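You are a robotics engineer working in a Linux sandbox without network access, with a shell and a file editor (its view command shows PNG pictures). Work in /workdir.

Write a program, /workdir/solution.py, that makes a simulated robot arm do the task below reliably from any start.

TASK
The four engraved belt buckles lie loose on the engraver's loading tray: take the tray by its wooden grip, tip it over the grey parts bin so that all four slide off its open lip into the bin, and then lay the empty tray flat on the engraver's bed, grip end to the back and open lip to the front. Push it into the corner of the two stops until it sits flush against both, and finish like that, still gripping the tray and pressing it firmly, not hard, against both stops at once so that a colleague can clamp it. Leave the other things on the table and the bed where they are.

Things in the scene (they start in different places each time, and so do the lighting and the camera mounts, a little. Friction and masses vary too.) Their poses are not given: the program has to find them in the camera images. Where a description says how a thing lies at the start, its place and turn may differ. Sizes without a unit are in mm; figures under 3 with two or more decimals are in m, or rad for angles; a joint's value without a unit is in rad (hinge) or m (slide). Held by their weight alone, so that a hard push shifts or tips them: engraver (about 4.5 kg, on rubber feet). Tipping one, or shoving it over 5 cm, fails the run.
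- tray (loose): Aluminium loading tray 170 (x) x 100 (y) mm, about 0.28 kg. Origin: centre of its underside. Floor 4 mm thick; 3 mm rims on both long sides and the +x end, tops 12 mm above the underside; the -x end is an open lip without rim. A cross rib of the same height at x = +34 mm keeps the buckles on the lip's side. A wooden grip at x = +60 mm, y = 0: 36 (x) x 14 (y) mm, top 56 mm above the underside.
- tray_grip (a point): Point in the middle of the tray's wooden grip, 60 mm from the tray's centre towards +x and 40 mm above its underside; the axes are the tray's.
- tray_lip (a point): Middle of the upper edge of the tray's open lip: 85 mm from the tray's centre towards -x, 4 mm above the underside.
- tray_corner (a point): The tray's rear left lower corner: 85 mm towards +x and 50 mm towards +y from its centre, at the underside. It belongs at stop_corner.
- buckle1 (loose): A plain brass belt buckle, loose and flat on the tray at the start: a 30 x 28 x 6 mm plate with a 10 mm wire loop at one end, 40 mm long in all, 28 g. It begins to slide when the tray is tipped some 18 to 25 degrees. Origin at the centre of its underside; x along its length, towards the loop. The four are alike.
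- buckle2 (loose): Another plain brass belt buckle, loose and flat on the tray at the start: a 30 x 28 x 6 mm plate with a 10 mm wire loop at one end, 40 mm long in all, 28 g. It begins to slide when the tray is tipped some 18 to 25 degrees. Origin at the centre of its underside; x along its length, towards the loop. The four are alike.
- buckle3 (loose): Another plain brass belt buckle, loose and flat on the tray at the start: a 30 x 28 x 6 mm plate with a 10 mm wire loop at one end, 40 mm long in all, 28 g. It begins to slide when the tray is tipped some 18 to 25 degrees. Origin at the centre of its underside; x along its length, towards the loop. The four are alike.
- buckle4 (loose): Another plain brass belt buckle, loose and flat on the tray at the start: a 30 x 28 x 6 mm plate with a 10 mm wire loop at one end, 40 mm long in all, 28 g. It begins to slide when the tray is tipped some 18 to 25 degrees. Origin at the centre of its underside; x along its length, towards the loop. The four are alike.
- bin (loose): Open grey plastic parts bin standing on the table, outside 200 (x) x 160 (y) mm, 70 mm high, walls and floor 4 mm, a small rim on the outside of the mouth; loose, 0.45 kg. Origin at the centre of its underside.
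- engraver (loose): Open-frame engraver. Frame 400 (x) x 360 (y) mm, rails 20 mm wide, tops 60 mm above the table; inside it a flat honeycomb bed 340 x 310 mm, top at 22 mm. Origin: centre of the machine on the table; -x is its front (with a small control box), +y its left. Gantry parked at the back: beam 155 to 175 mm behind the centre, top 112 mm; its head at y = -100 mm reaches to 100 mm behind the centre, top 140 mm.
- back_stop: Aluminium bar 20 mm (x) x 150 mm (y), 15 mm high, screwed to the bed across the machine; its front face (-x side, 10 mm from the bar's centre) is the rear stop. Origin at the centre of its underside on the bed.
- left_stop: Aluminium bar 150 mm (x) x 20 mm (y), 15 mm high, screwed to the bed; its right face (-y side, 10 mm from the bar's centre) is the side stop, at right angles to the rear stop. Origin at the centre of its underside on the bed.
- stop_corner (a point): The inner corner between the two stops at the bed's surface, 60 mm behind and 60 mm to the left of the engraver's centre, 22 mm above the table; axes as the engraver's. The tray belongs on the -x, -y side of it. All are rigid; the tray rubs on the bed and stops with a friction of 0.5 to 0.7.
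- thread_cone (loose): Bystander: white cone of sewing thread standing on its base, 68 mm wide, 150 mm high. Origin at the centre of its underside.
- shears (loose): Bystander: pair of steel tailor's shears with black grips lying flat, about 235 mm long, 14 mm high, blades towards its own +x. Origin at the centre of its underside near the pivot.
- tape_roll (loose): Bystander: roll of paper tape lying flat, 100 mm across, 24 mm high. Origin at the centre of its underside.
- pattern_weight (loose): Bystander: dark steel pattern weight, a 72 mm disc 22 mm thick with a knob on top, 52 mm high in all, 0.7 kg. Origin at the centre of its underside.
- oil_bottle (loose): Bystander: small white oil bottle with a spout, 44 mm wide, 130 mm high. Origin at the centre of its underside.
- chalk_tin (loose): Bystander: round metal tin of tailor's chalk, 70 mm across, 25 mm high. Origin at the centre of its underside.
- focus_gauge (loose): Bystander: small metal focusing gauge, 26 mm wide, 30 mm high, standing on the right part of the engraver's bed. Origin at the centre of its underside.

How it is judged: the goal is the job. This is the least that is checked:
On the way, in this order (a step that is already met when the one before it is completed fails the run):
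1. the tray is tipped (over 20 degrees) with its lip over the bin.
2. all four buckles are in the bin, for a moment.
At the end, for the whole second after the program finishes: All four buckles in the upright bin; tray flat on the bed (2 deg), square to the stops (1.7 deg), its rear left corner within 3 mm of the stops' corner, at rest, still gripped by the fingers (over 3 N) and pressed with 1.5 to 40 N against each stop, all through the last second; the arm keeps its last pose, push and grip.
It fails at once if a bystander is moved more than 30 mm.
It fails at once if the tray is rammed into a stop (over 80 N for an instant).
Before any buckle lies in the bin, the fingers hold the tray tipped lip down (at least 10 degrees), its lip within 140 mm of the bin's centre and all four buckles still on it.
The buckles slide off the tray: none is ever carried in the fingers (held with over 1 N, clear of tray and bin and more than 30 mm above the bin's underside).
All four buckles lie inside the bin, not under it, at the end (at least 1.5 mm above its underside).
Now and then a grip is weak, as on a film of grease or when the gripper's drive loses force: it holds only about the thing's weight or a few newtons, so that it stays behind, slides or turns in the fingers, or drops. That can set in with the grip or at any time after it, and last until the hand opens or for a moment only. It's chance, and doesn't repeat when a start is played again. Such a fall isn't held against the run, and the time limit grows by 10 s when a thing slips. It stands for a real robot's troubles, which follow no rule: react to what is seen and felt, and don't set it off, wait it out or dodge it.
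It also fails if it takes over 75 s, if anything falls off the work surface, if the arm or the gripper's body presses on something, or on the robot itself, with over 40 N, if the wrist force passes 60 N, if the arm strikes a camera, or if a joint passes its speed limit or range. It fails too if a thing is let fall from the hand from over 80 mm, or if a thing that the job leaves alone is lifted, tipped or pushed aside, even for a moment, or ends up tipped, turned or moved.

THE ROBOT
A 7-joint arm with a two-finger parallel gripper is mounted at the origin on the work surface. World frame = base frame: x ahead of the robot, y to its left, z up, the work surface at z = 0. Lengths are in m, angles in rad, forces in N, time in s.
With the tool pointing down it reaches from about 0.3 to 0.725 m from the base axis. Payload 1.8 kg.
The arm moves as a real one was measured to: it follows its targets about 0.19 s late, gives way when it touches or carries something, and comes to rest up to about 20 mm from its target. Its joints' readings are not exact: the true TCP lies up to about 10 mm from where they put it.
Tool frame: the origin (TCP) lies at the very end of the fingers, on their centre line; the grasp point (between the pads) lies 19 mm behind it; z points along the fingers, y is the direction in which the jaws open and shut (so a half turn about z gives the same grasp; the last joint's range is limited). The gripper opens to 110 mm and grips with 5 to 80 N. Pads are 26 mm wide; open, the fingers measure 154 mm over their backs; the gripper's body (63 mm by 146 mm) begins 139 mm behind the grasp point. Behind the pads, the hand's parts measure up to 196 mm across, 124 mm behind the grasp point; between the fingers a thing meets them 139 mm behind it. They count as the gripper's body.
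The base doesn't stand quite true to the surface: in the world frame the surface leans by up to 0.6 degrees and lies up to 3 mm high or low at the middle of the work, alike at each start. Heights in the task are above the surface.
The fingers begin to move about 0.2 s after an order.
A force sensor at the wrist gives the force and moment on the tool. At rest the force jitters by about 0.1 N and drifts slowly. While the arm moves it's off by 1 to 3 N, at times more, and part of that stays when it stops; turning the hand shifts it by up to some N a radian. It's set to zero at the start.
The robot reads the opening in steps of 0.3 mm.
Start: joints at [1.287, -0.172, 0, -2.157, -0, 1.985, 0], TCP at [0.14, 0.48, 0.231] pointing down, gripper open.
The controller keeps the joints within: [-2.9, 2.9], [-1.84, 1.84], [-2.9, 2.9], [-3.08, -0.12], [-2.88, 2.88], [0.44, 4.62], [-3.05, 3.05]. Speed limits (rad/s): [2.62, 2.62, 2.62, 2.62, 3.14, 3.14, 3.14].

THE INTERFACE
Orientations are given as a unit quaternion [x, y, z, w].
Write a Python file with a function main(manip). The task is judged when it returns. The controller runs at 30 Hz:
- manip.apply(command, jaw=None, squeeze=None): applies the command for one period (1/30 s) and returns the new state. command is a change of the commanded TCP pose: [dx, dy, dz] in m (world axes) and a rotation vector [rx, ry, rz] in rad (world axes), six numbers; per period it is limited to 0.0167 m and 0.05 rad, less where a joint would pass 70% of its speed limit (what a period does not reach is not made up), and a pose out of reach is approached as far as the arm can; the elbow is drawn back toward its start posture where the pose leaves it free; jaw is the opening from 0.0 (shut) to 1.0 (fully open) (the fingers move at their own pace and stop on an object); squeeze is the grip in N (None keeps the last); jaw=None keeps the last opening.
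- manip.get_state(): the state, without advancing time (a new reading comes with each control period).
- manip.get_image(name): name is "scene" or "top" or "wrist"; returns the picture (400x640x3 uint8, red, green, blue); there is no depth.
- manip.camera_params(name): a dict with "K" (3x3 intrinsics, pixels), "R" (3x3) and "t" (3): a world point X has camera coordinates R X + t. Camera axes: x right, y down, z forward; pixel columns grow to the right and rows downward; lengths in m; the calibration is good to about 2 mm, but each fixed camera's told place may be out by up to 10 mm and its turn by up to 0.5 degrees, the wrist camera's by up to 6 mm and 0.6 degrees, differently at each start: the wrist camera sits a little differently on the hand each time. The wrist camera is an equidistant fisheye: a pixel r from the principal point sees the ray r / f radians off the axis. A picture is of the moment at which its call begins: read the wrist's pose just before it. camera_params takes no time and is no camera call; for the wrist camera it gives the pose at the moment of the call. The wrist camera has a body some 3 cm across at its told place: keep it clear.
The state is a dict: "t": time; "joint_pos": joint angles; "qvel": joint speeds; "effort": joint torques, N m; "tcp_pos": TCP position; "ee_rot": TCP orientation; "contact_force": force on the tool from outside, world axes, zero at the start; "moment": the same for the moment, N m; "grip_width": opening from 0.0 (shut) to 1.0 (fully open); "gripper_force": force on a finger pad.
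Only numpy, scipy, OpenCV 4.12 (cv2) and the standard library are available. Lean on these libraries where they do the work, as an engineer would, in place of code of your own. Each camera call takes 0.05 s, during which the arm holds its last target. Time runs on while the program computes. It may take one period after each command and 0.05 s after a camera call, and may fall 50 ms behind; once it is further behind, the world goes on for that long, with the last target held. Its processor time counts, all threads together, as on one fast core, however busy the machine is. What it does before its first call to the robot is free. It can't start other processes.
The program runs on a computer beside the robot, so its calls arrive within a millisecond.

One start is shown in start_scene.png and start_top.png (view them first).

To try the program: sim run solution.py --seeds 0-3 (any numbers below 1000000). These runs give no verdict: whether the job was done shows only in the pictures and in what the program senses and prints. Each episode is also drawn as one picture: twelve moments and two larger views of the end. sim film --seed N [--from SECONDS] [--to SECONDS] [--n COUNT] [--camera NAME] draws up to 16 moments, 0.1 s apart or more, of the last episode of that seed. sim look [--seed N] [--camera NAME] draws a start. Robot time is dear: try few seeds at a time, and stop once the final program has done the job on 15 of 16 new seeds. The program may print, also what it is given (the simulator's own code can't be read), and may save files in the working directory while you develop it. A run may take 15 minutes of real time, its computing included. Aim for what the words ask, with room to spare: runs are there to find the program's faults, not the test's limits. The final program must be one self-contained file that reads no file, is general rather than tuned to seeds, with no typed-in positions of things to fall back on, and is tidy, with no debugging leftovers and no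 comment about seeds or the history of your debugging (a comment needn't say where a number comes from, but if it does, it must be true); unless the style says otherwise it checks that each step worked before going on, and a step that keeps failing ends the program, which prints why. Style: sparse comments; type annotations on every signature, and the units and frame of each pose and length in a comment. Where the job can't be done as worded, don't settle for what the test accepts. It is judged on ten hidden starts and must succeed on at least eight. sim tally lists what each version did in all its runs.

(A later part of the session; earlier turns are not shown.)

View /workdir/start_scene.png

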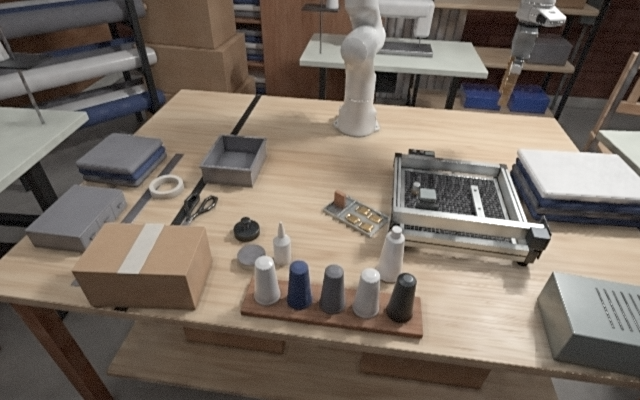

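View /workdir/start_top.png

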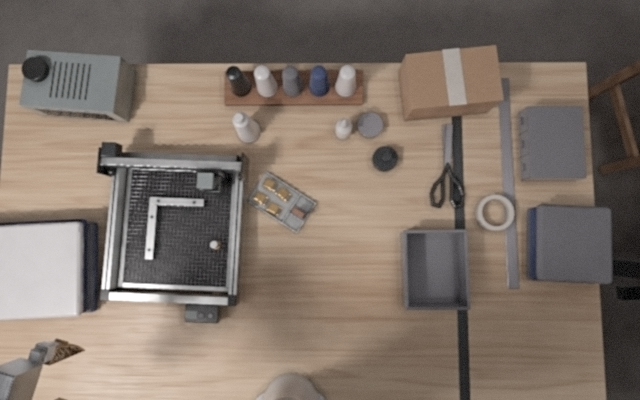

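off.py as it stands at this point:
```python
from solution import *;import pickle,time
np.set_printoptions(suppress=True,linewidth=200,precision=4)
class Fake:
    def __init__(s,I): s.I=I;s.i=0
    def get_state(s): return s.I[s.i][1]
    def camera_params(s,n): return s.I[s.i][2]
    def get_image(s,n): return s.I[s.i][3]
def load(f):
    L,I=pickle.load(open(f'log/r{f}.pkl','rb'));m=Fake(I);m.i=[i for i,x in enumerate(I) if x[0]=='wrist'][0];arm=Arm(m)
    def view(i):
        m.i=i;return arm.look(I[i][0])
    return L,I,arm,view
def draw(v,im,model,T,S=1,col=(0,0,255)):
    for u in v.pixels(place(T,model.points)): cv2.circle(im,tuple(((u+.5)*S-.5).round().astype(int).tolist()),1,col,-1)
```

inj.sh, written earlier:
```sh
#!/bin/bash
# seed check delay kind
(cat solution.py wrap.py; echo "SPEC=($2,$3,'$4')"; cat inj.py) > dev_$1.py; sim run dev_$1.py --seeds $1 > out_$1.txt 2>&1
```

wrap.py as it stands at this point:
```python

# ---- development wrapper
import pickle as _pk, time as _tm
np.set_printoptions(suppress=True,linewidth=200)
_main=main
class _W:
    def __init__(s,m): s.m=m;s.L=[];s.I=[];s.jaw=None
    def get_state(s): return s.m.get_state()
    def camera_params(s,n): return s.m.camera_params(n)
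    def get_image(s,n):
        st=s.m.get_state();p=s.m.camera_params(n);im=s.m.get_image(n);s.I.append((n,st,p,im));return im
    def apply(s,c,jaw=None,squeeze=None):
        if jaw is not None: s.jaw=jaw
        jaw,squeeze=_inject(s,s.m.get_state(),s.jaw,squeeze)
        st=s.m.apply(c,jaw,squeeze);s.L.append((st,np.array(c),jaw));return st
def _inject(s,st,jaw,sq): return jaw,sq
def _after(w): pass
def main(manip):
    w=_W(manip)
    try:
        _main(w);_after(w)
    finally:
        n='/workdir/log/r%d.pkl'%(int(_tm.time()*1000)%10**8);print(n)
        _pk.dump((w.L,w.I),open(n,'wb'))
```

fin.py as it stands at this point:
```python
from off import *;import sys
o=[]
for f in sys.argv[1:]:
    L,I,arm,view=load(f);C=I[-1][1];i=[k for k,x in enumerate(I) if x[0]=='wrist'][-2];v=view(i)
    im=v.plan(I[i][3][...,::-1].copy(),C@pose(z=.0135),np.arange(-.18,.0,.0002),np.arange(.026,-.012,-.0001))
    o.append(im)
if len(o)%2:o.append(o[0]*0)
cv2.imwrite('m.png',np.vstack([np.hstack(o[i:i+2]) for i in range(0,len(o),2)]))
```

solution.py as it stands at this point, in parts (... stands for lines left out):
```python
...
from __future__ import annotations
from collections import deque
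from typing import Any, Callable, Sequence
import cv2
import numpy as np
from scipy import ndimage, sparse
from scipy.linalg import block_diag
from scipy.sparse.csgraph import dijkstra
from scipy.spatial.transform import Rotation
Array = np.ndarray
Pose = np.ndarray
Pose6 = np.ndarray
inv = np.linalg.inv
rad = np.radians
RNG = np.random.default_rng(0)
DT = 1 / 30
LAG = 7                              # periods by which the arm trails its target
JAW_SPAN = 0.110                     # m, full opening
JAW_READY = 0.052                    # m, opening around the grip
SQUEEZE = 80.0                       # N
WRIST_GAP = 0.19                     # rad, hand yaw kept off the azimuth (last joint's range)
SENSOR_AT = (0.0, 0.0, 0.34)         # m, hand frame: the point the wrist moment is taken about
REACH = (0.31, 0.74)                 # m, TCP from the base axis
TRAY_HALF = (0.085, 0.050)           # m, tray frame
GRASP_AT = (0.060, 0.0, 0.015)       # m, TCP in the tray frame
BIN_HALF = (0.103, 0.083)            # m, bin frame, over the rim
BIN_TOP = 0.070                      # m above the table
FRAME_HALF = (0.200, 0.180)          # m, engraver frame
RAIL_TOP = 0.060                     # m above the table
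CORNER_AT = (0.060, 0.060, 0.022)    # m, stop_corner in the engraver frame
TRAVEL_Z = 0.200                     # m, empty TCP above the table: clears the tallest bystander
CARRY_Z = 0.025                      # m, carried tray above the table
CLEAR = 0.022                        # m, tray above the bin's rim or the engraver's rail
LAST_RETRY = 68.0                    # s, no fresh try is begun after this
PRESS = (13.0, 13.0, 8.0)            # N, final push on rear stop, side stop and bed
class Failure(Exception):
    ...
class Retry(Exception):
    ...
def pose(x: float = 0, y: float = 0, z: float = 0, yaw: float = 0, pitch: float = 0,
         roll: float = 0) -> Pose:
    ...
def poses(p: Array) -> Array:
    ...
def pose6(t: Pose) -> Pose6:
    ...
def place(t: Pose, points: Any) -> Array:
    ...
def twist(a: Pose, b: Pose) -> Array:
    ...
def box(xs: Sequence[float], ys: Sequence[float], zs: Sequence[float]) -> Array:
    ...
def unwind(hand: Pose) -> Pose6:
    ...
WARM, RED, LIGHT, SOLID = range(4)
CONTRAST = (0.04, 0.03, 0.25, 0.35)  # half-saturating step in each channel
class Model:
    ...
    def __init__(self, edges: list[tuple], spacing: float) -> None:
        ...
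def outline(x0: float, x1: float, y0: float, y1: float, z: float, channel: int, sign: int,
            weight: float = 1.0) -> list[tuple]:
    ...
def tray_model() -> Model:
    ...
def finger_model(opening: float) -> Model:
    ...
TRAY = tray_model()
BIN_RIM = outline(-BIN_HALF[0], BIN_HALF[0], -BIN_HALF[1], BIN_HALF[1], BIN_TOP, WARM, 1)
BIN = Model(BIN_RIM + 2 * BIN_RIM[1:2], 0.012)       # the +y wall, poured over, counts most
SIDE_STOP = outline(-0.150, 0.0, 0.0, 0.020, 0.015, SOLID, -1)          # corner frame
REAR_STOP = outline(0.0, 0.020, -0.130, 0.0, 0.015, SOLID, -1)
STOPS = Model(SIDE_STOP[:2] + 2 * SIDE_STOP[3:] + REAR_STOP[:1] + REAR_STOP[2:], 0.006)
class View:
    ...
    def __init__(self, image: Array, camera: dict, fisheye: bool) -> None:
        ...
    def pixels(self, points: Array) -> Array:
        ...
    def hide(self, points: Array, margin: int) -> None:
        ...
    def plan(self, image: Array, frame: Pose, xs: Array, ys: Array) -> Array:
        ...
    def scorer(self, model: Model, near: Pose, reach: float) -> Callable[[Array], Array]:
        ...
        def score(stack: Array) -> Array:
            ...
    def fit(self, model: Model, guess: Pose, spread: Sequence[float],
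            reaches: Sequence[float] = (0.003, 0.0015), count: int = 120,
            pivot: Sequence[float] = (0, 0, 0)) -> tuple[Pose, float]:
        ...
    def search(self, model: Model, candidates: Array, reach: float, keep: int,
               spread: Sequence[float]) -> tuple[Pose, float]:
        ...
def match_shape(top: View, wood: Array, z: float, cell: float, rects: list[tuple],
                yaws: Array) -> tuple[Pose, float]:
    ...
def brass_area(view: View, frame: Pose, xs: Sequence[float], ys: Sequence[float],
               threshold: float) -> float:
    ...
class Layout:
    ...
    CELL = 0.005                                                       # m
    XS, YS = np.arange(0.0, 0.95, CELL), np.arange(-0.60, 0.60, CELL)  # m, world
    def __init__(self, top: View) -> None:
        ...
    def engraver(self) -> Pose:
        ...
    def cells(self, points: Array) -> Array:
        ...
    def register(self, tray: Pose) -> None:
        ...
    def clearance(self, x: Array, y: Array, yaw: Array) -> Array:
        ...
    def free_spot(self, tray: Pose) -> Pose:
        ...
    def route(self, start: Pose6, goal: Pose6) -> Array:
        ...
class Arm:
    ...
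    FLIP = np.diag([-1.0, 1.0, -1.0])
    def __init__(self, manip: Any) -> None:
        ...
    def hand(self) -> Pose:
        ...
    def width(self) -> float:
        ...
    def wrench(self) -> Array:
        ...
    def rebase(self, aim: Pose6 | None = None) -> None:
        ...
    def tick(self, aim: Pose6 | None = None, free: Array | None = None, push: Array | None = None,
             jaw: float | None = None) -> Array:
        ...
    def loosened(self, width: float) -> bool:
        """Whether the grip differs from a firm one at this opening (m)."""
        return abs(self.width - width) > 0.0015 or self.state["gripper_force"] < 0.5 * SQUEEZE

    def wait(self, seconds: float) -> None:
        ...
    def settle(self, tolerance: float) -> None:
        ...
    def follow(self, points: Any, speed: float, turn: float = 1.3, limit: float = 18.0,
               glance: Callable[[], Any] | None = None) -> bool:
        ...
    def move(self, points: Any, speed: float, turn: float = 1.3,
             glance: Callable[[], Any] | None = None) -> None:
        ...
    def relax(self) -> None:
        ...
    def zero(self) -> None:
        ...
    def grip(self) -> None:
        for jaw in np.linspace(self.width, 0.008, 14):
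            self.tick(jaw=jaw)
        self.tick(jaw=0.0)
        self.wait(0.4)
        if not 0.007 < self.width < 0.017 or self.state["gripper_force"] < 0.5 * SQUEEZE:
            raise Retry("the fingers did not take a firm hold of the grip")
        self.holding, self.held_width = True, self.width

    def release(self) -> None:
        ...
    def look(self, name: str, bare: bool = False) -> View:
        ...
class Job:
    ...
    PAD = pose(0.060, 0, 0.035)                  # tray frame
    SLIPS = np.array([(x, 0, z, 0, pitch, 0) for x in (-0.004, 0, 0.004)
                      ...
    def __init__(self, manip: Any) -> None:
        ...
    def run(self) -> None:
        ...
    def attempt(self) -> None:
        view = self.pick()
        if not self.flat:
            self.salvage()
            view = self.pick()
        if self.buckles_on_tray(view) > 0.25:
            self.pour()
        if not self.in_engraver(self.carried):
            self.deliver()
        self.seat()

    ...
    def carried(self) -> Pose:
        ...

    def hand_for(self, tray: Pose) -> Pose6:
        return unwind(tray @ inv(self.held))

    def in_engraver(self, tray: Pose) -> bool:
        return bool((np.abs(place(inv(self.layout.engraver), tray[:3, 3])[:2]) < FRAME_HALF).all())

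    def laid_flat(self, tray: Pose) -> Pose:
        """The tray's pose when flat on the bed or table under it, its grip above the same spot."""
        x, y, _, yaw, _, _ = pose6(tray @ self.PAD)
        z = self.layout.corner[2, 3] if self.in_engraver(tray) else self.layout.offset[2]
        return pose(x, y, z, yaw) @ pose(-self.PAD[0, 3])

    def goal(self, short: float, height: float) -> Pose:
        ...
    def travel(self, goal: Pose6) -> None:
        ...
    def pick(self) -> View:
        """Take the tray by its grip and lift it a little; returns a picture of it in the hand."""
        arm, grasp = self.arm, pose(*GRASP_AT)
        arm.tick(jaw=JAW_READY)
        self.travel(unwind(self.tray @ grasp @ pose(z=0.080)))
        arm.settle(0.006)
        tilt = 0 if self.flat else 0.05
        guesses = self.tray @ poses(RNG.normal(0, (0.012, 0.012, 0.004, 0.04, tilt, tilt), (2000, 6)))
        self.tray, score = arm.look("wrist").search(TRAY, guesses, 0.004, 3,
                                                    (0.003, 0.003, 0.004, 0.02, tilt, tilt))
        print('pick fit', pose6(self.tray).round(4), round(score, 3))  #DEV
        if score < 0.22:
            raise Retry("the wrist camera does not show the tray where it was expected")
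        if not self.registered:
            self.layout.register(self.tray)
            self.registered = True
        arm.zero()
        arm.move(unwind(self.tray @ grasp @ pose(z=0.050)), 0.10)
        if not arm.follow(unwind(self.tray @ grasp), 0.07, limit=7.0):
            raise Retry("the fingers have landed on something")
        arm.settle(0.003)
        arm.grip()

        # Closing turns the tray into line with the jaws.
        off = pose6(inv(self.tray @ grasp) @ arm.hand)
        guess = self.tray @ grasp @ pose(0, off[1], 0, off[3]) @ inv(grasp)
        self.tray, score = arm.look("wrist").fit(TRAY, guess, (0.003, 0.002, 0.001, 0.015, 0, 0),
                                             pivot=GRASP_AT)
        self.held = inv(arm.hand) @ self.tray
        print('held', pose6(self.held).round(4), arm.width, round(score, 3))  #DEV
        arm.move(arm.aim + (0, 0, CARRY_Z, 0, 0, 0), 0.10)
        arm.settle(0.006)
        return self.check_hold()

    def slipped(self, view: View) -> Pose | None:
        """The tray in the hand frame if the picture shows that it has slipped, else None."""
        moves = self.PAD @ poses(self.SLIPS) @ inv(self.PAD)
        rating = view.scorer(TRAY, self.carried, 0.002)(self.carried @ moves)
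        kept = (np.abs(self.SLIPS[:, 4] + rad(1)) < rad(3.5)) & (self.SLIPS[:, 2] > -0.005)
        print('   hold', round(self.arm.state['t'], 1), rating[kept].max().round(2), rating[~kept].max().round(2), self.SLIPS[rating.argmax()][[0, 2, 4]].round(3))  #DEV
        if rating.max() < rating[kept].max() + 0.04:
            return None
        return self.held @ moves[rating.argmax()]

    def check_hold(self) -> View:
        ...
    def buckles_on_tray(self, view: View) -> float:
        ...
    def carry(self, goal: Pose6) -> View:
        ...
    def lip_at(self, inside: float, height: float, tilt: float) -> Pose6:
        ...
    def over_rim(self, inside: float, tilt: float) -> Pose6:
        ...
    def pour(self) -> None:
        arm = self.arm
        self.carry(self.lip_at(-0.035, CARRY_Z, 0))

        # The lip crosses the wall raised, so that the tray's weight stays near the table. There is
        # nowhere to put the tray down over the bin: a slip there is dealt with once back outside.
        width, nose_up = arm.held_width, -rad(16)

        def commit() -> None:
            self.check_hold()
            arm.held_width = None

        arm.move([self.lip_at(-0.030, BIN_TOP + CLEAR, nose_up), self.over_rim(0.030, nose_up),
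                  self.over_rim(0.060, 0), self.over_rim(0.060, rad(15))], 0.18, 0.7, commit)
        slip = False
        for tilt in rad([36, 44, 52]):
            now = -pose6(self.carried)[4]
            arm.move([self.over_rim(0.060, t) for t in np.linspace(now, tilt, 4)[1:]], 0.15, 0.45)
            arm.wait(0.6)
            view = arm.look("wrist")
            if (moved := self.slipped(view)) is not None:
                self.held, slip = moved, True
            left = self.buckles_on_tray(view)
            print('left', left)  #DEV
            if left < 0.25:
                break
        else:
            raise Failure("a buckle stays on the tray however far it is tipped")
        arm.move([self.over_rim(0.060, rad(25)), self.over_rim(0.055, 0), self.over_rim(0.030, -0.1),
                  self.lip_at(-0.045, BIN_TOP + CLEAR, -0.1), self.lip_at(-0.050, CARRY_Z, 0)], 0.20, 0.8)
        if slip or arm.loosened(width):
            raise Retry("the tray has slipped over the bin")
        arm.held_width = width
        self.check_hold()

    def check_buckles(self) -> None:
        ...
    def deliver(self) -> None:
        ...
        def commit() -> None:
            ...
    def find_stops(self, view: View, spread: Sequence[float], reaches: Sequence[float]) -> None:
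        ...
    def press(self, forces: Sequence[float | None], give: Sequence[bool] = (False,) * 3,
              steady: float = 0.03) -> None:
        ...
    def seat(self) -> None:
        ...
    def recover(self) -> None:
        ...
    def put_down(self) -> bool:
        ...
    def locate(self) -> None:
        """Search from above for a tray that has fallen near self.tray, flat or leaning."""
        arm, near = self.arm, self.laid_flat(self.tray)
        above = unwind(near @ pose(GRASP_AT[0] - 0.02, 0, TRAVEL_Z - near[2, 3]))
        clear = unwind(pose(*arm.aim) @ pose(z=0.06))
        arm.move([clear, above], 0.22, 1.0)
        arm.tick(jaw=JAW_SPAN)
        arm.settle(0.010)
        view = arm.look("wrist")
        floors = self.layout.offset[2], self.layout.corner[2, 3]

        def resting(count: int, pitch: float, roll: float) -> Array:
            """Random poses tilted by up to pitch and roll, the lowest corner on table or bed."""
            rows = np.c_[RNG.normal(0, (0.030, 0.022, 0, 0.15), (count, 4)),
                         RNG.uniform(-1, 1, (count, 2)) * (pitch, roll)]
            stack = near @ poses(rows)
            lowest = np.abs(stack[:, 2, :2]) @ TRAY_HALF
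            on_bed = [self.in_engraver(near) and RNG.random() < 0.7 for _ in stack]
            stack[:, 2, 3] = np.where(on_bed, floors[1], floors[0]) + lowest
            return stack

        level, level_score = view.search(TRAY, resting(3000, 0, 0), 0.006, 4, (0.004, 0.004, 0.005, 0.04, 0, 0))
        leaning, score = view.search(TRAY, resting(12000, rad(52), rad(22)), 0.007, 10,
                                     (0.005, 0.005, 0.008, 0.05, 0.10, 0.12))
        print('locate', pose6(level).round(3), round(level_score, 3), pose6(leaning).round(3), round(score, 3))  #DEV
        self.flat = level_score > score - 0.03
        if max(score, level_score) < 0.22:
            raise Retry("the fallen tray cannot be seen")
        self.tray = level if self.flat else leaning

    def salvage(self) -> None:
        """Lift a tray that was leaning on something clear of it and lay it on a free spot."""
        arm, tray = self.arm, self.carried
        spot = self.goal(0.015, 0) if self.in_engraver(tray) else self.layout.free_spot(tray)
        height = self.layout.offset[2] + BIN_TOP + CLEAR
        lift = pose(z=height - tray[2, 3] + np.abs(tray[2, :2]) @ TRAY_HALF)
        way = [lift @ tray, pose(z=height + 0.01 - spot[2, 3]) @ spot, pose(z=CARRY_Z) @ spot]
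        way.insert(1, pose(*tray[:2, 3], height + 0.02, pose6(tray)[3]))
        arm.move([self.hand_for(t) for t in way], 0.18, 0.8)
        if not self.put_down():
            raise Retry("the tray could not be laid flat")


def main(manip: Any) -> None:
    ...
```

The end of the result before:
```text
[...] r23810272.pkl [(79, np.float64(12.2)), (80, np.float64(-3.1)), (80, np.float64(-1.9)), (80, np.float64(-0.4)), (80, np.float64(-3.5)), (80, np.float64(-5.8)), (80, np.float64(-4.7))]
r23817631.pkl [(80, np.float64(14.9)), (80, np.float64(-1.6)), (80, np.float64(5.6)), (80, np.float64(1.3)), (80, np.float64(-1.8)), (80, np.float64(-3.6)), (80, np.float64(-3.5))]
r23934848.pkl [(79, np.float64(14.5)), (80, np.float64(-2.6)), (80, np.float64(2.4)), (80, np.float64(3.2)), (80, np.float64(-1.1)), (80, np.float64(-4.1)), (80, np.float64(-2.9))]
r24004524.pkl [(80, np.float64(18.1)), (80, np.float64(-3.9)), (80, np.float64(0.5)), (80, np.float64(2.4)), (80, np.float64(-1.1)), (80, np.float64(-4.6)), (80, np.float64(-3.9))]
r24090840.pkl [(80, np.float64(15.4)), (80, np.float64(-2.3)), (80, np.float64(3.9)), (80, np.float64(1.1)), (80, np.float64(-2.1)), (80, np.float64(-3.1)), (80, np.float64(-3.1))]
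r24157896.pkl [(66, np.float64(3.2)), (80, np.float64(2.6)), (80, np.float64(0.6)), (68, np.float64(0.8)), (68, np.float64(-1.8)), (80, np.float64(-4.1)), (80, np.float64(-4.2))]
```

```bash
cd /workdir; python3 - <<'E'
s=open('solution.py').read()
def rep(a,b,n=1):
    global s
    assert s.count(a)>=1,a
    s=s.replace(a,b)
rep('''> 0.0015 or self.state["gripper_force"] < 0.5 * SQUEEZE''','''> 0.0012 or self.state["gripper_force"] < 0.88 * SQUEEZE''')
rep('''        if not 0.007 < self.width < 0.017 or self.state["gripper_force"] < 0.5 * SQUEEZE:
            raise Retry("the fingers did not take a firm hold of the grip")''','''        if not 0.007 < self.width < 0.017:
            raise Retry("the fingers have missed the grip")''')
rep('''        kept = (np.abs(self.SLIPS[:, 4] + rad(1)) < rad(3.5)) & (self.SLIPS[:, 2] > -0.005)
''','''        lip_rise = moves[:, 2, 3] - TRAY_HALF[0] * moves[:, 2, 0]
        kept = (lip_rise > -0.0095) & (lip_rise < 0.014) & (self.SLIPS[:, 2] > -0.010)
''')
rep("rating[kept].max() + 0.04","rating[kept].max() + 0.025")
rep("self.lip_at(-0.030, BIN_TOP + CLEAR, nose_up)","self.lip_at(-0.030, BIN_TOP + CLEAR + 0.010, nose_up)")
rep('''            rows = np.c_[RNG.normal(0, (0.030, 0.022, 0, 0.15), (count, 4)),
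                         RNG.uniform(-1, 1, (count, 2)) * (pitch, roll)]
''','''            rows = np.c_[RNG.normal(0, spread, (count, 4)), RNG.uniform(-1, 1, (count, 2)) * (pitch, roll)]
''')
rep("def resting(count: int, pitch: float, roll: float)","def resting(count: int, spread: Sequence[float], pitch: float, roll: float)")
rep('''            on_bed = [self.in_engraver(near) and RNG.random() < 0.7 for _ in stack]
''','''            on_bed = RNG.random(count) < 0.7 * self.in_engraver(near)
''')
a=s.index("        level, level_score =");b=s.index("    def salvage")
s=s[:a]+'''        for count, spread in ((3000, (0.030, 0.022, 0, 0.15)), (12000, (0.040, 0.040, 0, 0.6))):
            level, level_score = view.search(TRAY, resting(count, spread, 0, 0), 0.006, 4,
                                             (0.004, 0.004, 0.005, 0.04, 0, 0))
            leaning, score = view.search(TRAY, resting(4 * count, spread, rad(50), rad(20)), 0.007, 10,
                                         (0.005, 0.005, 0.008, 0.05, 0.10, 0.12))
            print('locate', pose6(level).round(3), round(level_score, 3), pose6(leaning).round(3), round(score, 3))  #DEV
            if max(score, level_score) > 0.24:
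                self.flat = level_score > score - 0.03
                self.tray = level if self.flat else leaning
                return
        raise Retry("the fallen tray cannot be seen")

'''+s[b:]
open('solution.py','w').write(s)
s=open('wrap.py').read()
s=s.replace("s.L.append((st,np.array(c),jaw));return st","s.L.append((st,np.array(c),jaw))\n        j=_J.get('j')\n        if j and j.arm.holding: _J['T'].append((st['t'],j.carried,j.layout.bin,j.layout.engraver,j.layout.offset[2]))\n        return st")
s=s.replace("class _W:","""_J={'T':[]};_r=Job.run
def _run(self): _J['j']=self;_r(self)
Job.run=_run
def _clear():
    P=box(np.linspace(-.085,.085,69),np.linspace(-.05,.05,21),(0,));rim=rail=(9,0);low=(9,0);gap=(9,0)
    T=_J['T']
    for k,(t,C,B,E,z) in enumerate(T):
        W=place(C,P);b=place(inv(B),W);e=place(inv(E),W)
        m=(abs(b[:,0])<.106)&(abs(b[:,1])<.086)&~((abs(b[:,0])<.093)&(abs(b[:,1])<.073))
        if m.any(): rim=min(rim,(b[m,2].min()-.07,t))
        m=(abs(e[:,0])<.203)&(abs(e[:,1])<.183)&~((abs(e[:,0])<.177)&(abs(e[:,1])<.157))
        if m.any(): rail=min(rail,(e[m,2].min()-.06,t))
        if k and np.linalg.norm(C[:2,3]-T[k-1][1][:2,3])>.0015 and not _J['j'].in_engraver(C):
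            low=min(low,(W[:,2].min()-z,t))
            if W[:,2].max()-z<.045: p=pose6(C);gap=min(gap,(float(_J['j'].layout.clearance(p[0],p[1],p[3])),t))
    print('clear rim,rail,table,side',[(round(float(a)*1e3),round(b,1)) for a,b in (rim,rail,low,gap)])
class _W:""")
s=s.replace("        n='/workdir","        _clear();n='/workdir")
open('wrap.py','w').write(s)
E
cat > t11.py <<'E'
from off import *
L,I,arm,view=load('24157896');i=[k for k,x in enumerate(I) if x[1]['t']>25][0]
job=Job.__new__(Job);job.arm=arm;job.layout=Layout(view(1));v=view(2)
t,_=v.search(TRAY,job.layout.tray@poses(RNG.normal(0,(0.012,0.012,0.004,0.04,0,0),(2000,6))),.004,3,(.003,.003,.004,.02,0,0));job.layout.register(t)
v=view(i);arm.move=arm.tick=arm.settle=lambda *a,**k:None
o=[]
for k in range(3):
    job.tray=arm.hand@pose(-.04,0,-.17);t0=time.process_time()
    try: job.locate()
    except Retry as e: print(e)
    print(time.process_time()-t0);im=cv2.resize(I[i][3][...,::-1],None,fx=2,fy=2);draw(v,im,TRAY,job.tray,2);o.append(im[150:650,380:900])
cv2.imwrite('m.png',np.hstack(o))
E
OMP_NUM_THREADS=1 python3 t11.py
```

View /workdir/m.png

```text
mount [ 0.003   0.0005  0.0039 -0.0011  0.      0.    ] 0.566
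locate [0.385 0.177 0.028 0.09  0.    0.   ] 0.15 [ 0.381  0.17   0.031 -0.033 -0.196  0.07 ] 0.179
locate [0.435 0.194 0.025 1.55  0.    0.   ] 0.194 [ 0.468  0.201  0.038  1.01   0.049 -0.1  ] 0.305
4.382452074
locate [ 0.383  0.167  0.023 -0.079  0.     0.   ] 0.13 [ 0.375  0.171  0.038  0.005 -0.406 -0.018] 0.191
locate [ 0.468  0.123  0.025 -0.084  0.     0.   ] 0.203 [ 0.435  0.204  0.051  1.571  0.088 -0.215] 0.215
the fallen tray cannot be seen
3.7330988520000004
locate [ 0.381  0.168  0.009 -0.035  0.     0.   ] 0.164 [ 0.452  0.184  0.089 -0.171  0.535 -0.286] 0.2
locate [ 0.468  0.114  0.001 -0.088  0.     0.   ] 0.199 [ 0.434  0.135  0.05   0.036 -0.203 -0.147] 0.227
the fallen tray cannot be seen
5.181195086999999
```

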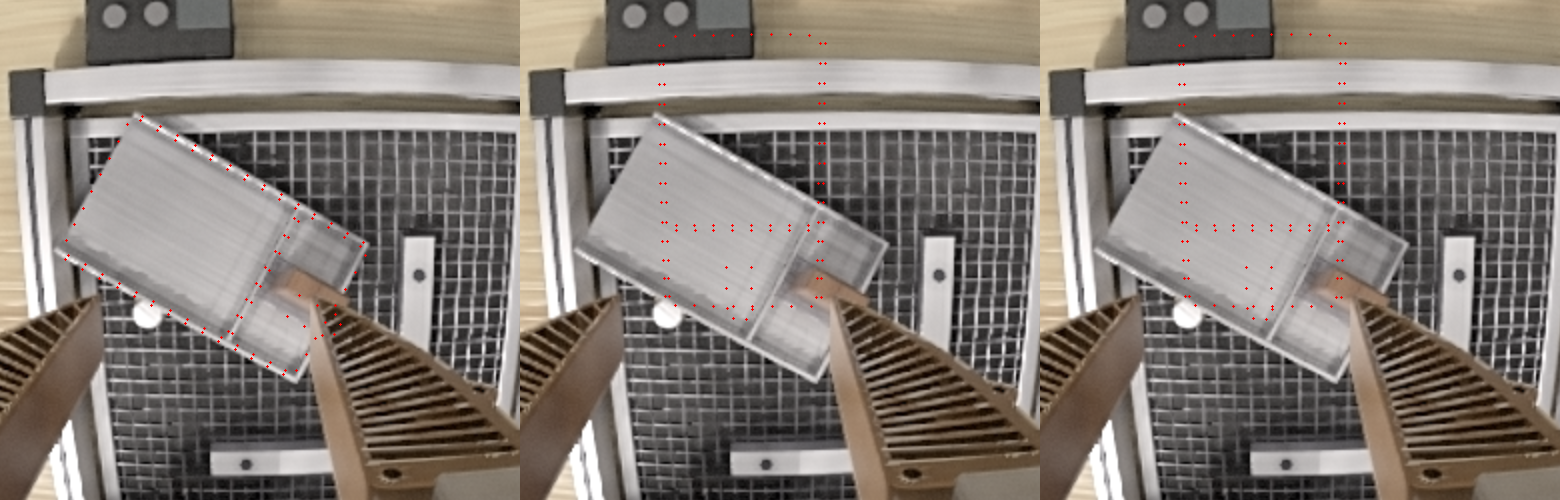

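```bash
cd /workdir; python3 - <<'E'
s=open('solution.py').read()
def rep(a,b,n=1):
    global s
    assert s.count(a)>=1,a
    s=s.replace(a,b)
rep('''        floors = self.layout.offset[2], self.layout.corner[2, 3]
''','''        floors = self.layout.offset[2], self.layout.corner[2, 3]
        brown = cv2.blur(view.channels[RED] + 0.15 * view.channels[WARM], (5, 5))
''')
rep('''            """Random poses tilted by up to pitch and roll, the lowest corner on table or bed."""''','''            """Poses tilted by up to pitch and roll that touch table or bed and put the grip on brown."""''')
rep('''            return stack

''','''            grips = view.pixels(stack[:, :3] @ (0.055, 0, 0.052, 1)).round().astype(int)
            column, row = np.clip(grips, 0, np.subtract(brown.shape[::-1], 1)).T
            return stack[np.argsort(brown[row, column])[-count // 15:]]

''')
rep("((3000, (0.030, 0.022, 0, 0.15)), (12000, (0.040, 0.040, 0, 0.6)))","((20000, (0.030, 0.022, 0, 0.15)), (50000, (0.040, 0.040, 0, 0.7)))")
rep("+ 0.15 * view.channels[WARM], (5, 5))","+ 0.15 * view.channels[WARM], (5, 5)) * view.visible")
open('solution.py','w').write(s)
s=open('t11.py').read()
s=s.replace("L,I,arm,view=load('24157896');i=[k for k,x in enumerate(I) if x[1]['t']>25][0]","import sys\nL,I,arm,view=load(sys.argv[1]);i=[k for k,x in enumerate(I) if x[1]['t']>float(sys.argv[2])][0]")
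s=s.replace("cv2.imwrite('m.png',np.hstack(o))","b=cv2.blur(v.channels[RED]+.15*v.channels[WARM],(5,5))*v.visible;o.append(cv2.cvtColor(cv2.resize(np.clip(128+b*2000,0,255).astype('u1'),None,fx=2,fy=2)[150:650,380:900],cv2.COLOR_GRAY2BGR));cv2.imwrite(f'm_{sys.argv[1]}.png',np.hstack(o))")
open('t11.py','w').write(s)
E
export OMP_NUM_THREADS=1; python3 t11.py 24157896 25; python3 t11.py 24090840 19; python3 t11.py 23934848 14; python3 -c "
import cv2,numpy as np,glob
cv2.imwrite('m.png',np.vstack([cv2.imread(f) for f in glob.glob('m_2*.png')]))"
```

View /workdir/m.png

```text
mount [ 0.003   0.0005  0.0039 -0.0011  0.      0.    ] 0.566
locate [ 0.47   0.199  0.029 -0.026  0.     0.   ] 0.159 [0.445 0.196 0.087 0.002 0.676 0.021] 0.19
locate [0.466 0.2   0.04  1.016 0.    0.   ] 0.221 [ 0.468  0.201  0.038  1.014  0.027 -0.105] 0.319
3.4962648660000006
locate [ 0.469  0.2    0.029 -0.024  0.     0.   ] 0.16 [ 0.435  0.156  0.027 -0.036  0.012  0.417] 0.202
locate [0.467 0.201 0.039 1.007 0.    0.   ] 0.221 [ 0.468  0.201  0.037  1.023  0.003 -0.164] 0.334
3.2141203990000005
locate [ 0.437  0.246  0.03  -0.038  0.     0.   ] 0.163 [0.442 0.19  0.09  0.048 0.723 0.072] 0.181
locate [0.467 0.201 0.036 1.025 0.    0.   ] 0.215 [ 0.468  0.201  0.037  1.024 -0.03  -0.161] 0.32
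3.788034796
mount [0.0024 0.0011 0.0002 0.0008 0.     0.    ] 0.507
locate [ 0.442 -0.203  0.007  1.646  0.     0.   ] 0.202 [ 0.445 -0.211  0.046  1.666  0.385 -0.039] 0.275
1.9906732309999997
locate [ 0.453 -0.204  0.004  1.805  0.     0.   ] 0.196 [ 0.445 -0.211  0.046  1.666  0.392 -0.042] 0.273
1.8495582429999997
locate [ 0.452 -0.205  0.005  1.798  0.     0.   ] 0.2 [ 0.443 -0.197  0.04   1.666  0.551 -0.039] 0.341
1.5739618469999996
mount [ 0.0014 -0.0001  0.0023  0.0034  0.      0.    ] 0.52
locate [ 0.494 -0.121  0.006  1.732  0.     0.   ] 0.38 [ 0.494 -0.122  0.008  1.723  0.077 -0.033] 0.365
1.1397487579999999
locate [ 0.494 -0.121  0.007  1.731  0.     0.   ] 0.379 [ 0.494 -0.121  0.006  1.73   0.004 -0.034] 0.383
1.4525258170000006
locate [ 0.494 -0.121  0.007  1.731  0.     0.   ] 0.38 [ 0.494 -0.122  0.009  1.731 -0.006 -0.035] 0.372
1.4853539720000004
```

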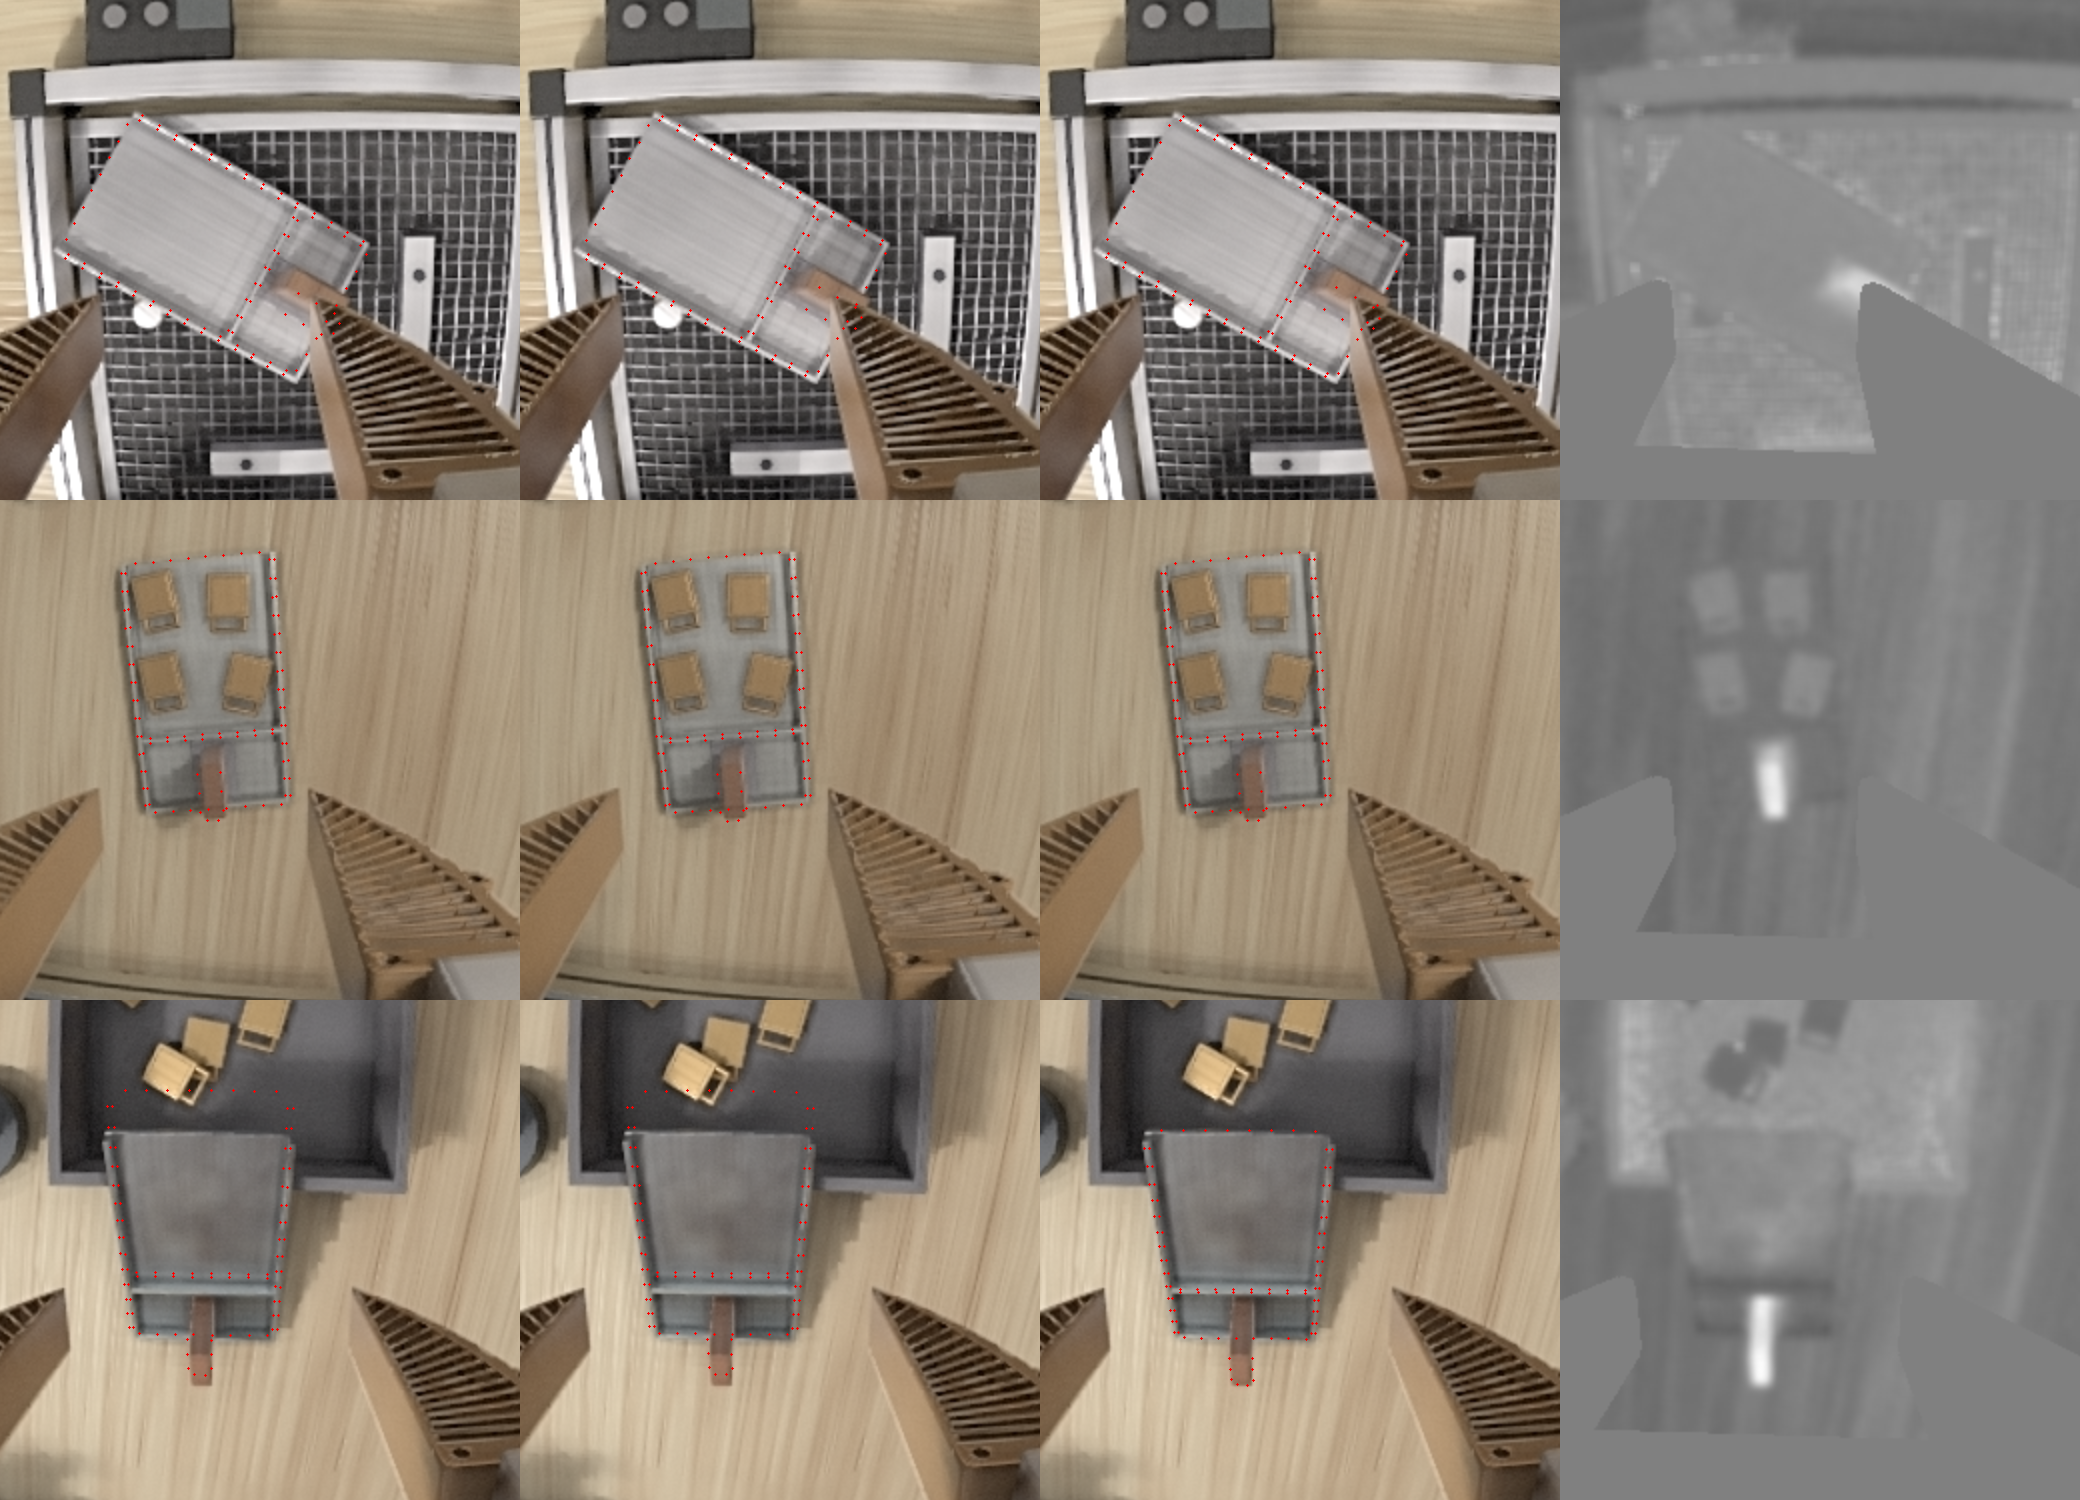

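```bash
cd /workdir; python3 - <<'E'
s=open('solution.py').read()
def rep(a,b,n=1):
    global s
    assert s.count(a)>=1,a
    s=s.replace(a,b)
rep("rad(50), rad(20)), 0.007, 10,","rad(50), rad(20)), 0.005, 10,")
rep('''        tilt = 0 if self.flat else 0.05
''','''        tilt, effort = (0, 1) if self.flat else (0.08, 3)
''')
rep("(2000, 6)))","(2000 * effort, 6)))")
rep("guesses, 0.004, 3,","guesses, 0.004, 3 * effort,")
rep('''        if not self.flat:
            self.salvage()''','''        if not self.flat or (self.in_engraver(self.tray) and not self.faces_stops()):
            self.salvage()''')
rep('''    def laid_flat(''','''    def faces_stops(self) -> bool:
        """Whether the carried tray is in the engraver and needs only a small turn to be seated."""
        turn = self.hand_for(self.goal(0, 0))[3] - self.arm.aim[3]
        return self.in_engraver(self.carried) and abs(turn) < 0.5

    def laid_flat(''')
rep('''self.goal(0.015, 0) if self.in_engraver(tray) else''','''self.goal(0.015, 0) if self.faces_stops() else''')
rep('''        way = [lift @ tray, pose(z=height + 0.01 - spot[2, 3]) @ spot, pose(z=CARRY_Z) @ spot]
        way.insert(1, pose(*tray[:2, 3], height + 0.02, pose6(tray)[3]))
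''','''        way = [lift @ tray, pose(*tray[:2, 3], height + 0.02, pose6(tray)[3]),
               pose(z=height + 0.01 - spot[2, 3]) @ spot, pose(z=CARRY_Z) @ spot]
''')
open('solution.py','w').write(s)
E
./inj.sh 24 3 0.7 grease; ./inj.sh 25 6 0.35 grease; ./inj.sh 26 7 5.0 grease; ./inj.sh 27 3 0.7 drop; grep -hv "mount\|held\|drawn\|1 run" out_2[4-7].txt | cut -c1-150
```

```text
seed 24: ran (50.97 s, 0.95 s of it while the program computed)
  peaks (forces smoothed over 0.04 s; joint_speed as a share of its limit): {'wrist_N': 20.46, 'joint_speed': 0.47}
  printed:
    pick fit [ 0.5692 -0.0541  0.0025  0.3012  0.      0.    ] 0.412
       hold 11.4 0.44 0.39 [0. 0. 0.]
       hold 13.8 0.39 0.35 [0. 0. 0.]
       hold 14.6 0.4 0.35 [ 0.004 -0.004  0.07 ]
    INJECT (3, 0.7, 'grease') 15.3
       hold 18.1 0.37 0.4 [-0.004 -0.008 -0.035]
    left 0.0
    20.4 s: the tray has slipped over the bin
       hold 20.6 0.21 0.28 [ 0.    -0.004 -0.14 ]
    pick fit [ 0.4518 -0.092   0.0045  1.5893  0.      0.    ] 0.427
       hold 30.4 0.44 0.38 [0. 0. 0.]
       hold 35.1 0.44 0.41 [ 0.    -0.004  0.035]
    buckles 3.774 0.0
       hold 35.8 0.44 0.41 [ 0.    -0.004  0.035]
       hold 38.7 0.4 0.36 [ 0.    -0.004  0.   ]
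    stops [ 0.0028  0.0055  0.0011 -0.0204  0.      0.    ] 0.6
    press 43.4 (None, None, 10.0) [-2.7 -1.4  9.6] [-8.3 -9.2 -2.9] [0.07 0.01 0.02] [-0.21 -2.2   0.53]
    press 46.1 (None, 10.0, 5.0) [ 5.  10.3  6.1] [-3.8  0.7 -3.7] [ 0.2  -0.36 -0.07] [-1.7  -2.15  0.13]
    press 47.1 (13.0, 5.0, 5.0) [11.6  5.7  5.8] [ 1.2  0.  -4. ] [-0.04 -0.35  0.13] [-2.39 -1.95  0.96]
    press 49.4 (13.0, 13.0, 8.0) [13.  13.4  8.1] [ 0.6  0.9 -3.8] [ 0.48 -0.32 -0.38] [-1.32 -1.96  0.27]
       hold 49.4 0.32 0.3 [0. 0. 0.]
    stops [-0.0004  0.0019  0.0003  0.001   0.      0.    ] 0.442
    end [-0.0004 -0.0009 -0.002  -0.012   0.      0.    ] 0.367
    done: buckles in the bin, tray pressed against both stops
    clear rim,rail,table,side [(1, 18.2), (17, 36.2), (2, 29.3), (20, 34.5)]
    /workdir/log/r24406961.pkl
seed 25: ran (62.98 s, 1.08 s of it while the program computed)
  peaks (forces smoothed over 0.04 s; joint_speed as a share of its limit): {'wrist_N': 22.3, 'joint_speed': 0.44}
  printed:
    pick fit [ 0.6167 -0.0052  0.005   1.798   0.      0.    ] 0.425
       hold 10.0 0.45 0.37 [ 0.004 -0.008  0.105]
       hold 12.3 0.49 0.4 [ 0.004 -0.008  0.105]
       hold 13.1 0.49 0.4 [ 0.004 -0.008  0.105]
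       hold 16.6 0.38 0.29 [ 0.004 -0.008  0.07 ]
    left 0.0
       hold 18.8 0.47 0.4 [ 0.004 -0.008  0.07 ]
       hold 23.1 0.44 0.34 [ 0.004 -0.004  0.07 ]
    buckles 4.602 0.0
       hold 23.8 0.43 0.33 [ 0.004 -0.004  0.07 ]
    INJECT (6, 0.35, 'grease') 24.2
       hold 26.7 0.1 0.3 [ 0.004 -0.008 -0.314]
    26.7 s: the tray has slipped in the fingers
       hold 27.0 0.11 0.31 [ 0.004 -0.004 -0.314]
    pick fit [ 0.4956  0.2885  0.0218 -0.0242  0.      0.    ] 0.341
       hold 37.5 0.37 0.26 [0. 0. 0.]
       hold 38.6 0.35 0.24 [0. 0. 0.]
    stops [ 0.0036  0.0064  0.0006 -0.0277  0.      0.    ] 0.598
    press 41.2 (None, None, 10.0) [1.6 1.4 8.9] [-7.4 -7.7  5.6] [-0.05 -0.13  0.03] [-0.3   0.05  0.33]
    41.3 s: the grip has given way
       hold 41.6 0.35 0.26 [0.    0.    0.035]
    pick fit [ 0.4977  0.3033  0.0231 -0.0636  0.      0.    ] 0.355
       hold 50.7 0.32 0.25 [0. 0. 0.]
       hold 51.9 0.35 0.26 [0. 0. 0.]
    stops [ 0.0001 -0.0003  0.0014 -0.0014  0.      0.    ] 0.608
    press 55.3 (None, None, 10.0) [ 2.1  2.1 10.9] [-6.8 -8.1  6.2] [-0.07  0.08 -0.09] [ 0.23 -0.53  0.15]
    press 58.1 (None, 10.0, 5.0) [2.8 9.8 4.8] [-11.    1.8   5.9] [ 0.14 -0.   -0.14] [-0.88 -0.36 -0.26]
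    press 59.1 (13.0, 5.0, 5.0) [11.6  5.4  5.9] [0.5 1.2 5.9] [ 0.03 -0.55  0.06] [-1.45  0.62  0.23]
    press 61.3 (13.0, 13.0, 8.0) [13.6 13.4  8.5] [0.1 2.2 5.8] [ 0.44 -0.38 -0.52] [-0.38 -0.31 -0.09]
       hold 61.3 0.34 0.24 [0. 0. 0.]
    stops [ 0.0001  0.0025 -0.0001  0.0042  0.      0.    ] 0.463
    end [-0.0001 -0.0002 -0.0042 -0.0128  0.      0.    ] 0.385
    done: buckles in the bin, tray pressed against both stops
    clear rim,rail,table,side [(15, 15.0), (20, 24.2), (15, 19.8), (20, 10.6)]
    /workdir/log/r24505637.pkl
seed 26: ran (67.41 s, 1.19 s of it while the program computed)
  peaks (forces smoothed over 0.04 s; joint_speed as a share of its limit): {'wrist_N': 21.1, 'joint_speed': 0.46}
  printed:
    pick fit [ 0.5953 -0.0191  0.0047  1.6844  0.      0.    ] 0.452
       hold 10.2 0.45 0.39 [0. 0. 0.]
       hold 11.9 0.47 0.41 [0. 0. 0.]
       hold 12.6 0.46 0.41 [0. 0. 0.]
       hold 16.1 0.37 0.31 [ 0.     0.    -0.035]
    left 0.0
       hold 18.4 0.45 0.42 [ 0.     0.    -0.035]
       hold 22.8 0.45 0.42 [0. 0. 0.]
    buckles 4.118999999999999 0.0
       hold 23.5 0.45 0.42 [0. 0. 0.]
       hold 26.4 0.31 0.28 [ 0.    -0.004  0.   ]
    stops [ 0.0001  0.0037  0.0011 -0.0099  0.      0.    ] 0.576
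    press 30.2 (None, None, 10.0) [0.4 2.3 9.5] [-5.4 -6.6  2.3] [ 0.01  0.08 -0.16] [-0.18 -1.42  0.28]
    INJECT (7, 5.0, 'grease') 31.4
    press 34.7 (None, 10.0, 5.0) [1.9 9.8 5.3] [-4.2 -0.6  2.2] [ 0.34  0.03 -0.28] [-7.4  -1.31  0.13]
    35.4 s: the hand goes on where the tray should have stopped
       hold 36.0 0.11 0.12 [0.   0.   0.14]
    pick fit [ 0.4518  0.32    0.0186 -0.0208  0.      0.    ] 0.363
       hold 45.8 0.33 0.23 [0. 0. 0.]
    46.6 s: the grip has given way
       hold 46.8 0.3 0.34 [ 0.    0.   -0.07]
    pick fit [0.4486 0.3112 0.0188 0.0097 0.     0.    ] 0.369
       hold 56.2 0.36 0.27 [0. 0. 0.]
       hold 57.4 0.35 0.25 [0. 0. 0.]
    stops [-0.0004 -0.0002  0.0005 -0.0021  0.      0.    ] 0.585
    press 60.2 (None, None, 10.0) [ 0.1  0.3 10. ] [-6.  -6.7  9.1] [-0.11  0.14 -0.02] [ 0.57 -0.58  0.09]
    press 62.8 (None, 10.0, 5.0) [1.6 9.8 5.2] [-10.9   1.9   8.4] [ 0.21  0.1  -0.14] [-1.34 -0.63 -0.5 ]
    press 63.8 (13.0, 5.0, 5.0) [11.5  5.4  6. ] [-0.4  1.1  9. ] [ 0.14 -0.9   0.06] [-1.9   0.68  0.02]
    press 65.8 (13.0, 13.0, 8.0) [13.3 13.   8. ] [-0.8  2.2  8.6] [ 0.51 -0.56 -0.54] [-0.86 -0.34 -0.14]
       hold 65.8 0.31 0.21 [0. 0. 0.]
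    stops [ 0.0004  0.0019  0.0005 -0.0013  0.      0.    ] 0.455
    end [-0.0025  0.0025  0.0002 -0.0172  0.      0.    ] 0.263
    done: buckles in the bin, tray pressed against both stops
    clear rim,rail,table,side [(13, 13.4), (23, 24.9), (17, 19.2), (32, 22.5)]
    /workdir/log/r24651965.pkl
seed 27: ran (74.43 s, 2.07 s of it while the program computed)
  peaks (forces smoothed over 0.04 s; joint_speed as a share of its limit): {'wrist_N': 22.09, 'joint_speed': 0.48}
  printed:
    pick fit [ 0.4944 -0.0903  0.0008 -0.2133  0.      0.    ] 0.41
       hold 9.7 0.43 0.38 [0. 0. 0.]
    10.9 s: the grip has given way
       hold 11.1 0.23 0.36 [ 0.    -0.008 -0.105]
    pick fit [ 0.503  -0.0761  0.0023 -1.3478  0.      0.    ] 0.41
    19.5 s: the grip has given way
       hold 19.7 0.42 0.38 [0. 0. 0.]
    pick fit [ 0.5043 -0.0745  0.0019 -1.3428  0.      0.    ] 0.402
       hold 28.0 0.41 0.38 [0. 0. 0.]
       hold 31.5 0.36 0.32 [0. 0. 0.]
    INJECT (3, 0.7, 'drop') 32.2
       hold 32.2 0.36 0.33 [ 0.004 -0.008  0.07 ]
    33.0 s: the tray has dropped from the fingers
    locate [ 0.426 -0.127  0.001  1.582  0.     0.   ] 0.377 [ 0.426 -0.127  0.001  1.574  0.01  -0.04 ] 0.384
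    pick fit [ 0.4243 -0.1225  0.0019  1.5835  0.      0.    ] 0.442
    41.0 s: the grip has given way
       hold 41.2 0.45 0.41 [0. 0. 0.]
    pick fit [ 0.4252 -0.1225  0.0029  1.5685  0.      0.    ] 0.424
       hold 49.4 0.42 0.4 [ 0.004 -0.008  0.07 ]
       hold 50.5 0.41 0.38 [ 0.004 -0.008  0.07 ]
       hold 51.2 0.43 0.4 [0. 0. 0.]
       hold 54.8 0.33 0.34 [ 0.004 -0.013  0.   ]
    left 0.0
       hold 57.0 0.41 0.41 [ 0.    0.   -0.07]
       hold 61.4 0.4 0.42 [ 0.    0.   -0.07]
    buckles 5.462 0.001
       hold 62.1 0.39 0.4 [ 0.    0.   -0.07]
       hold 65.0 0.32 0.34 [ 0.    0.   -0.07]
    stops [ 0.0002  0.0045  0.0031 -0.0232  0.      0.    ] 0.583
    press 67.8 (None, None, 10.0) [2.6 1.4 9.8] [ -9.6 -10.5  -1.1] [-0.04  0.1   0.05] [-0.34  0.37  0.05]
    press 69.5 (None, 10.0, 5.0) [1.9 9.4 5.2] [-6.9 -0.3 -1.1] [ 0.3   0.19 -0.14] [-1.23  0.72 -0.76]
    press 70.7 (13.0, 5.0, 5.0) [11.5  5.7  5.8] [-1.3 -1.  -1. ] [ 0.17 -0.67 -0.01] [-1.71  1.51  0.01]
    press 72.9 (13.0, 13.0, 8.0) [12.7 12.8  7.8] [-1.1  0.2 -1.9] [ 0.31 -0.17 -0.39] [-1.02  0.13  0.02]
       hold 72.9 0.25 0.24 [ 0.004 -0.008  0.035]
    stops [-0.0003  0.0015  0.      0.0012  0.      0.    ] 0.459
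    end [ 0.0005 -0.0004 -0.0011 -0.0105  0.      0.    ] 0.281
    done: buckles in the bin, tray pressed against both stops
    clear rim,rail,table,side [(15, 54.6), (22, 63.5), (1, 19.5), (35, 41.0)]
    /workdir/log/r24777439.pkl
```

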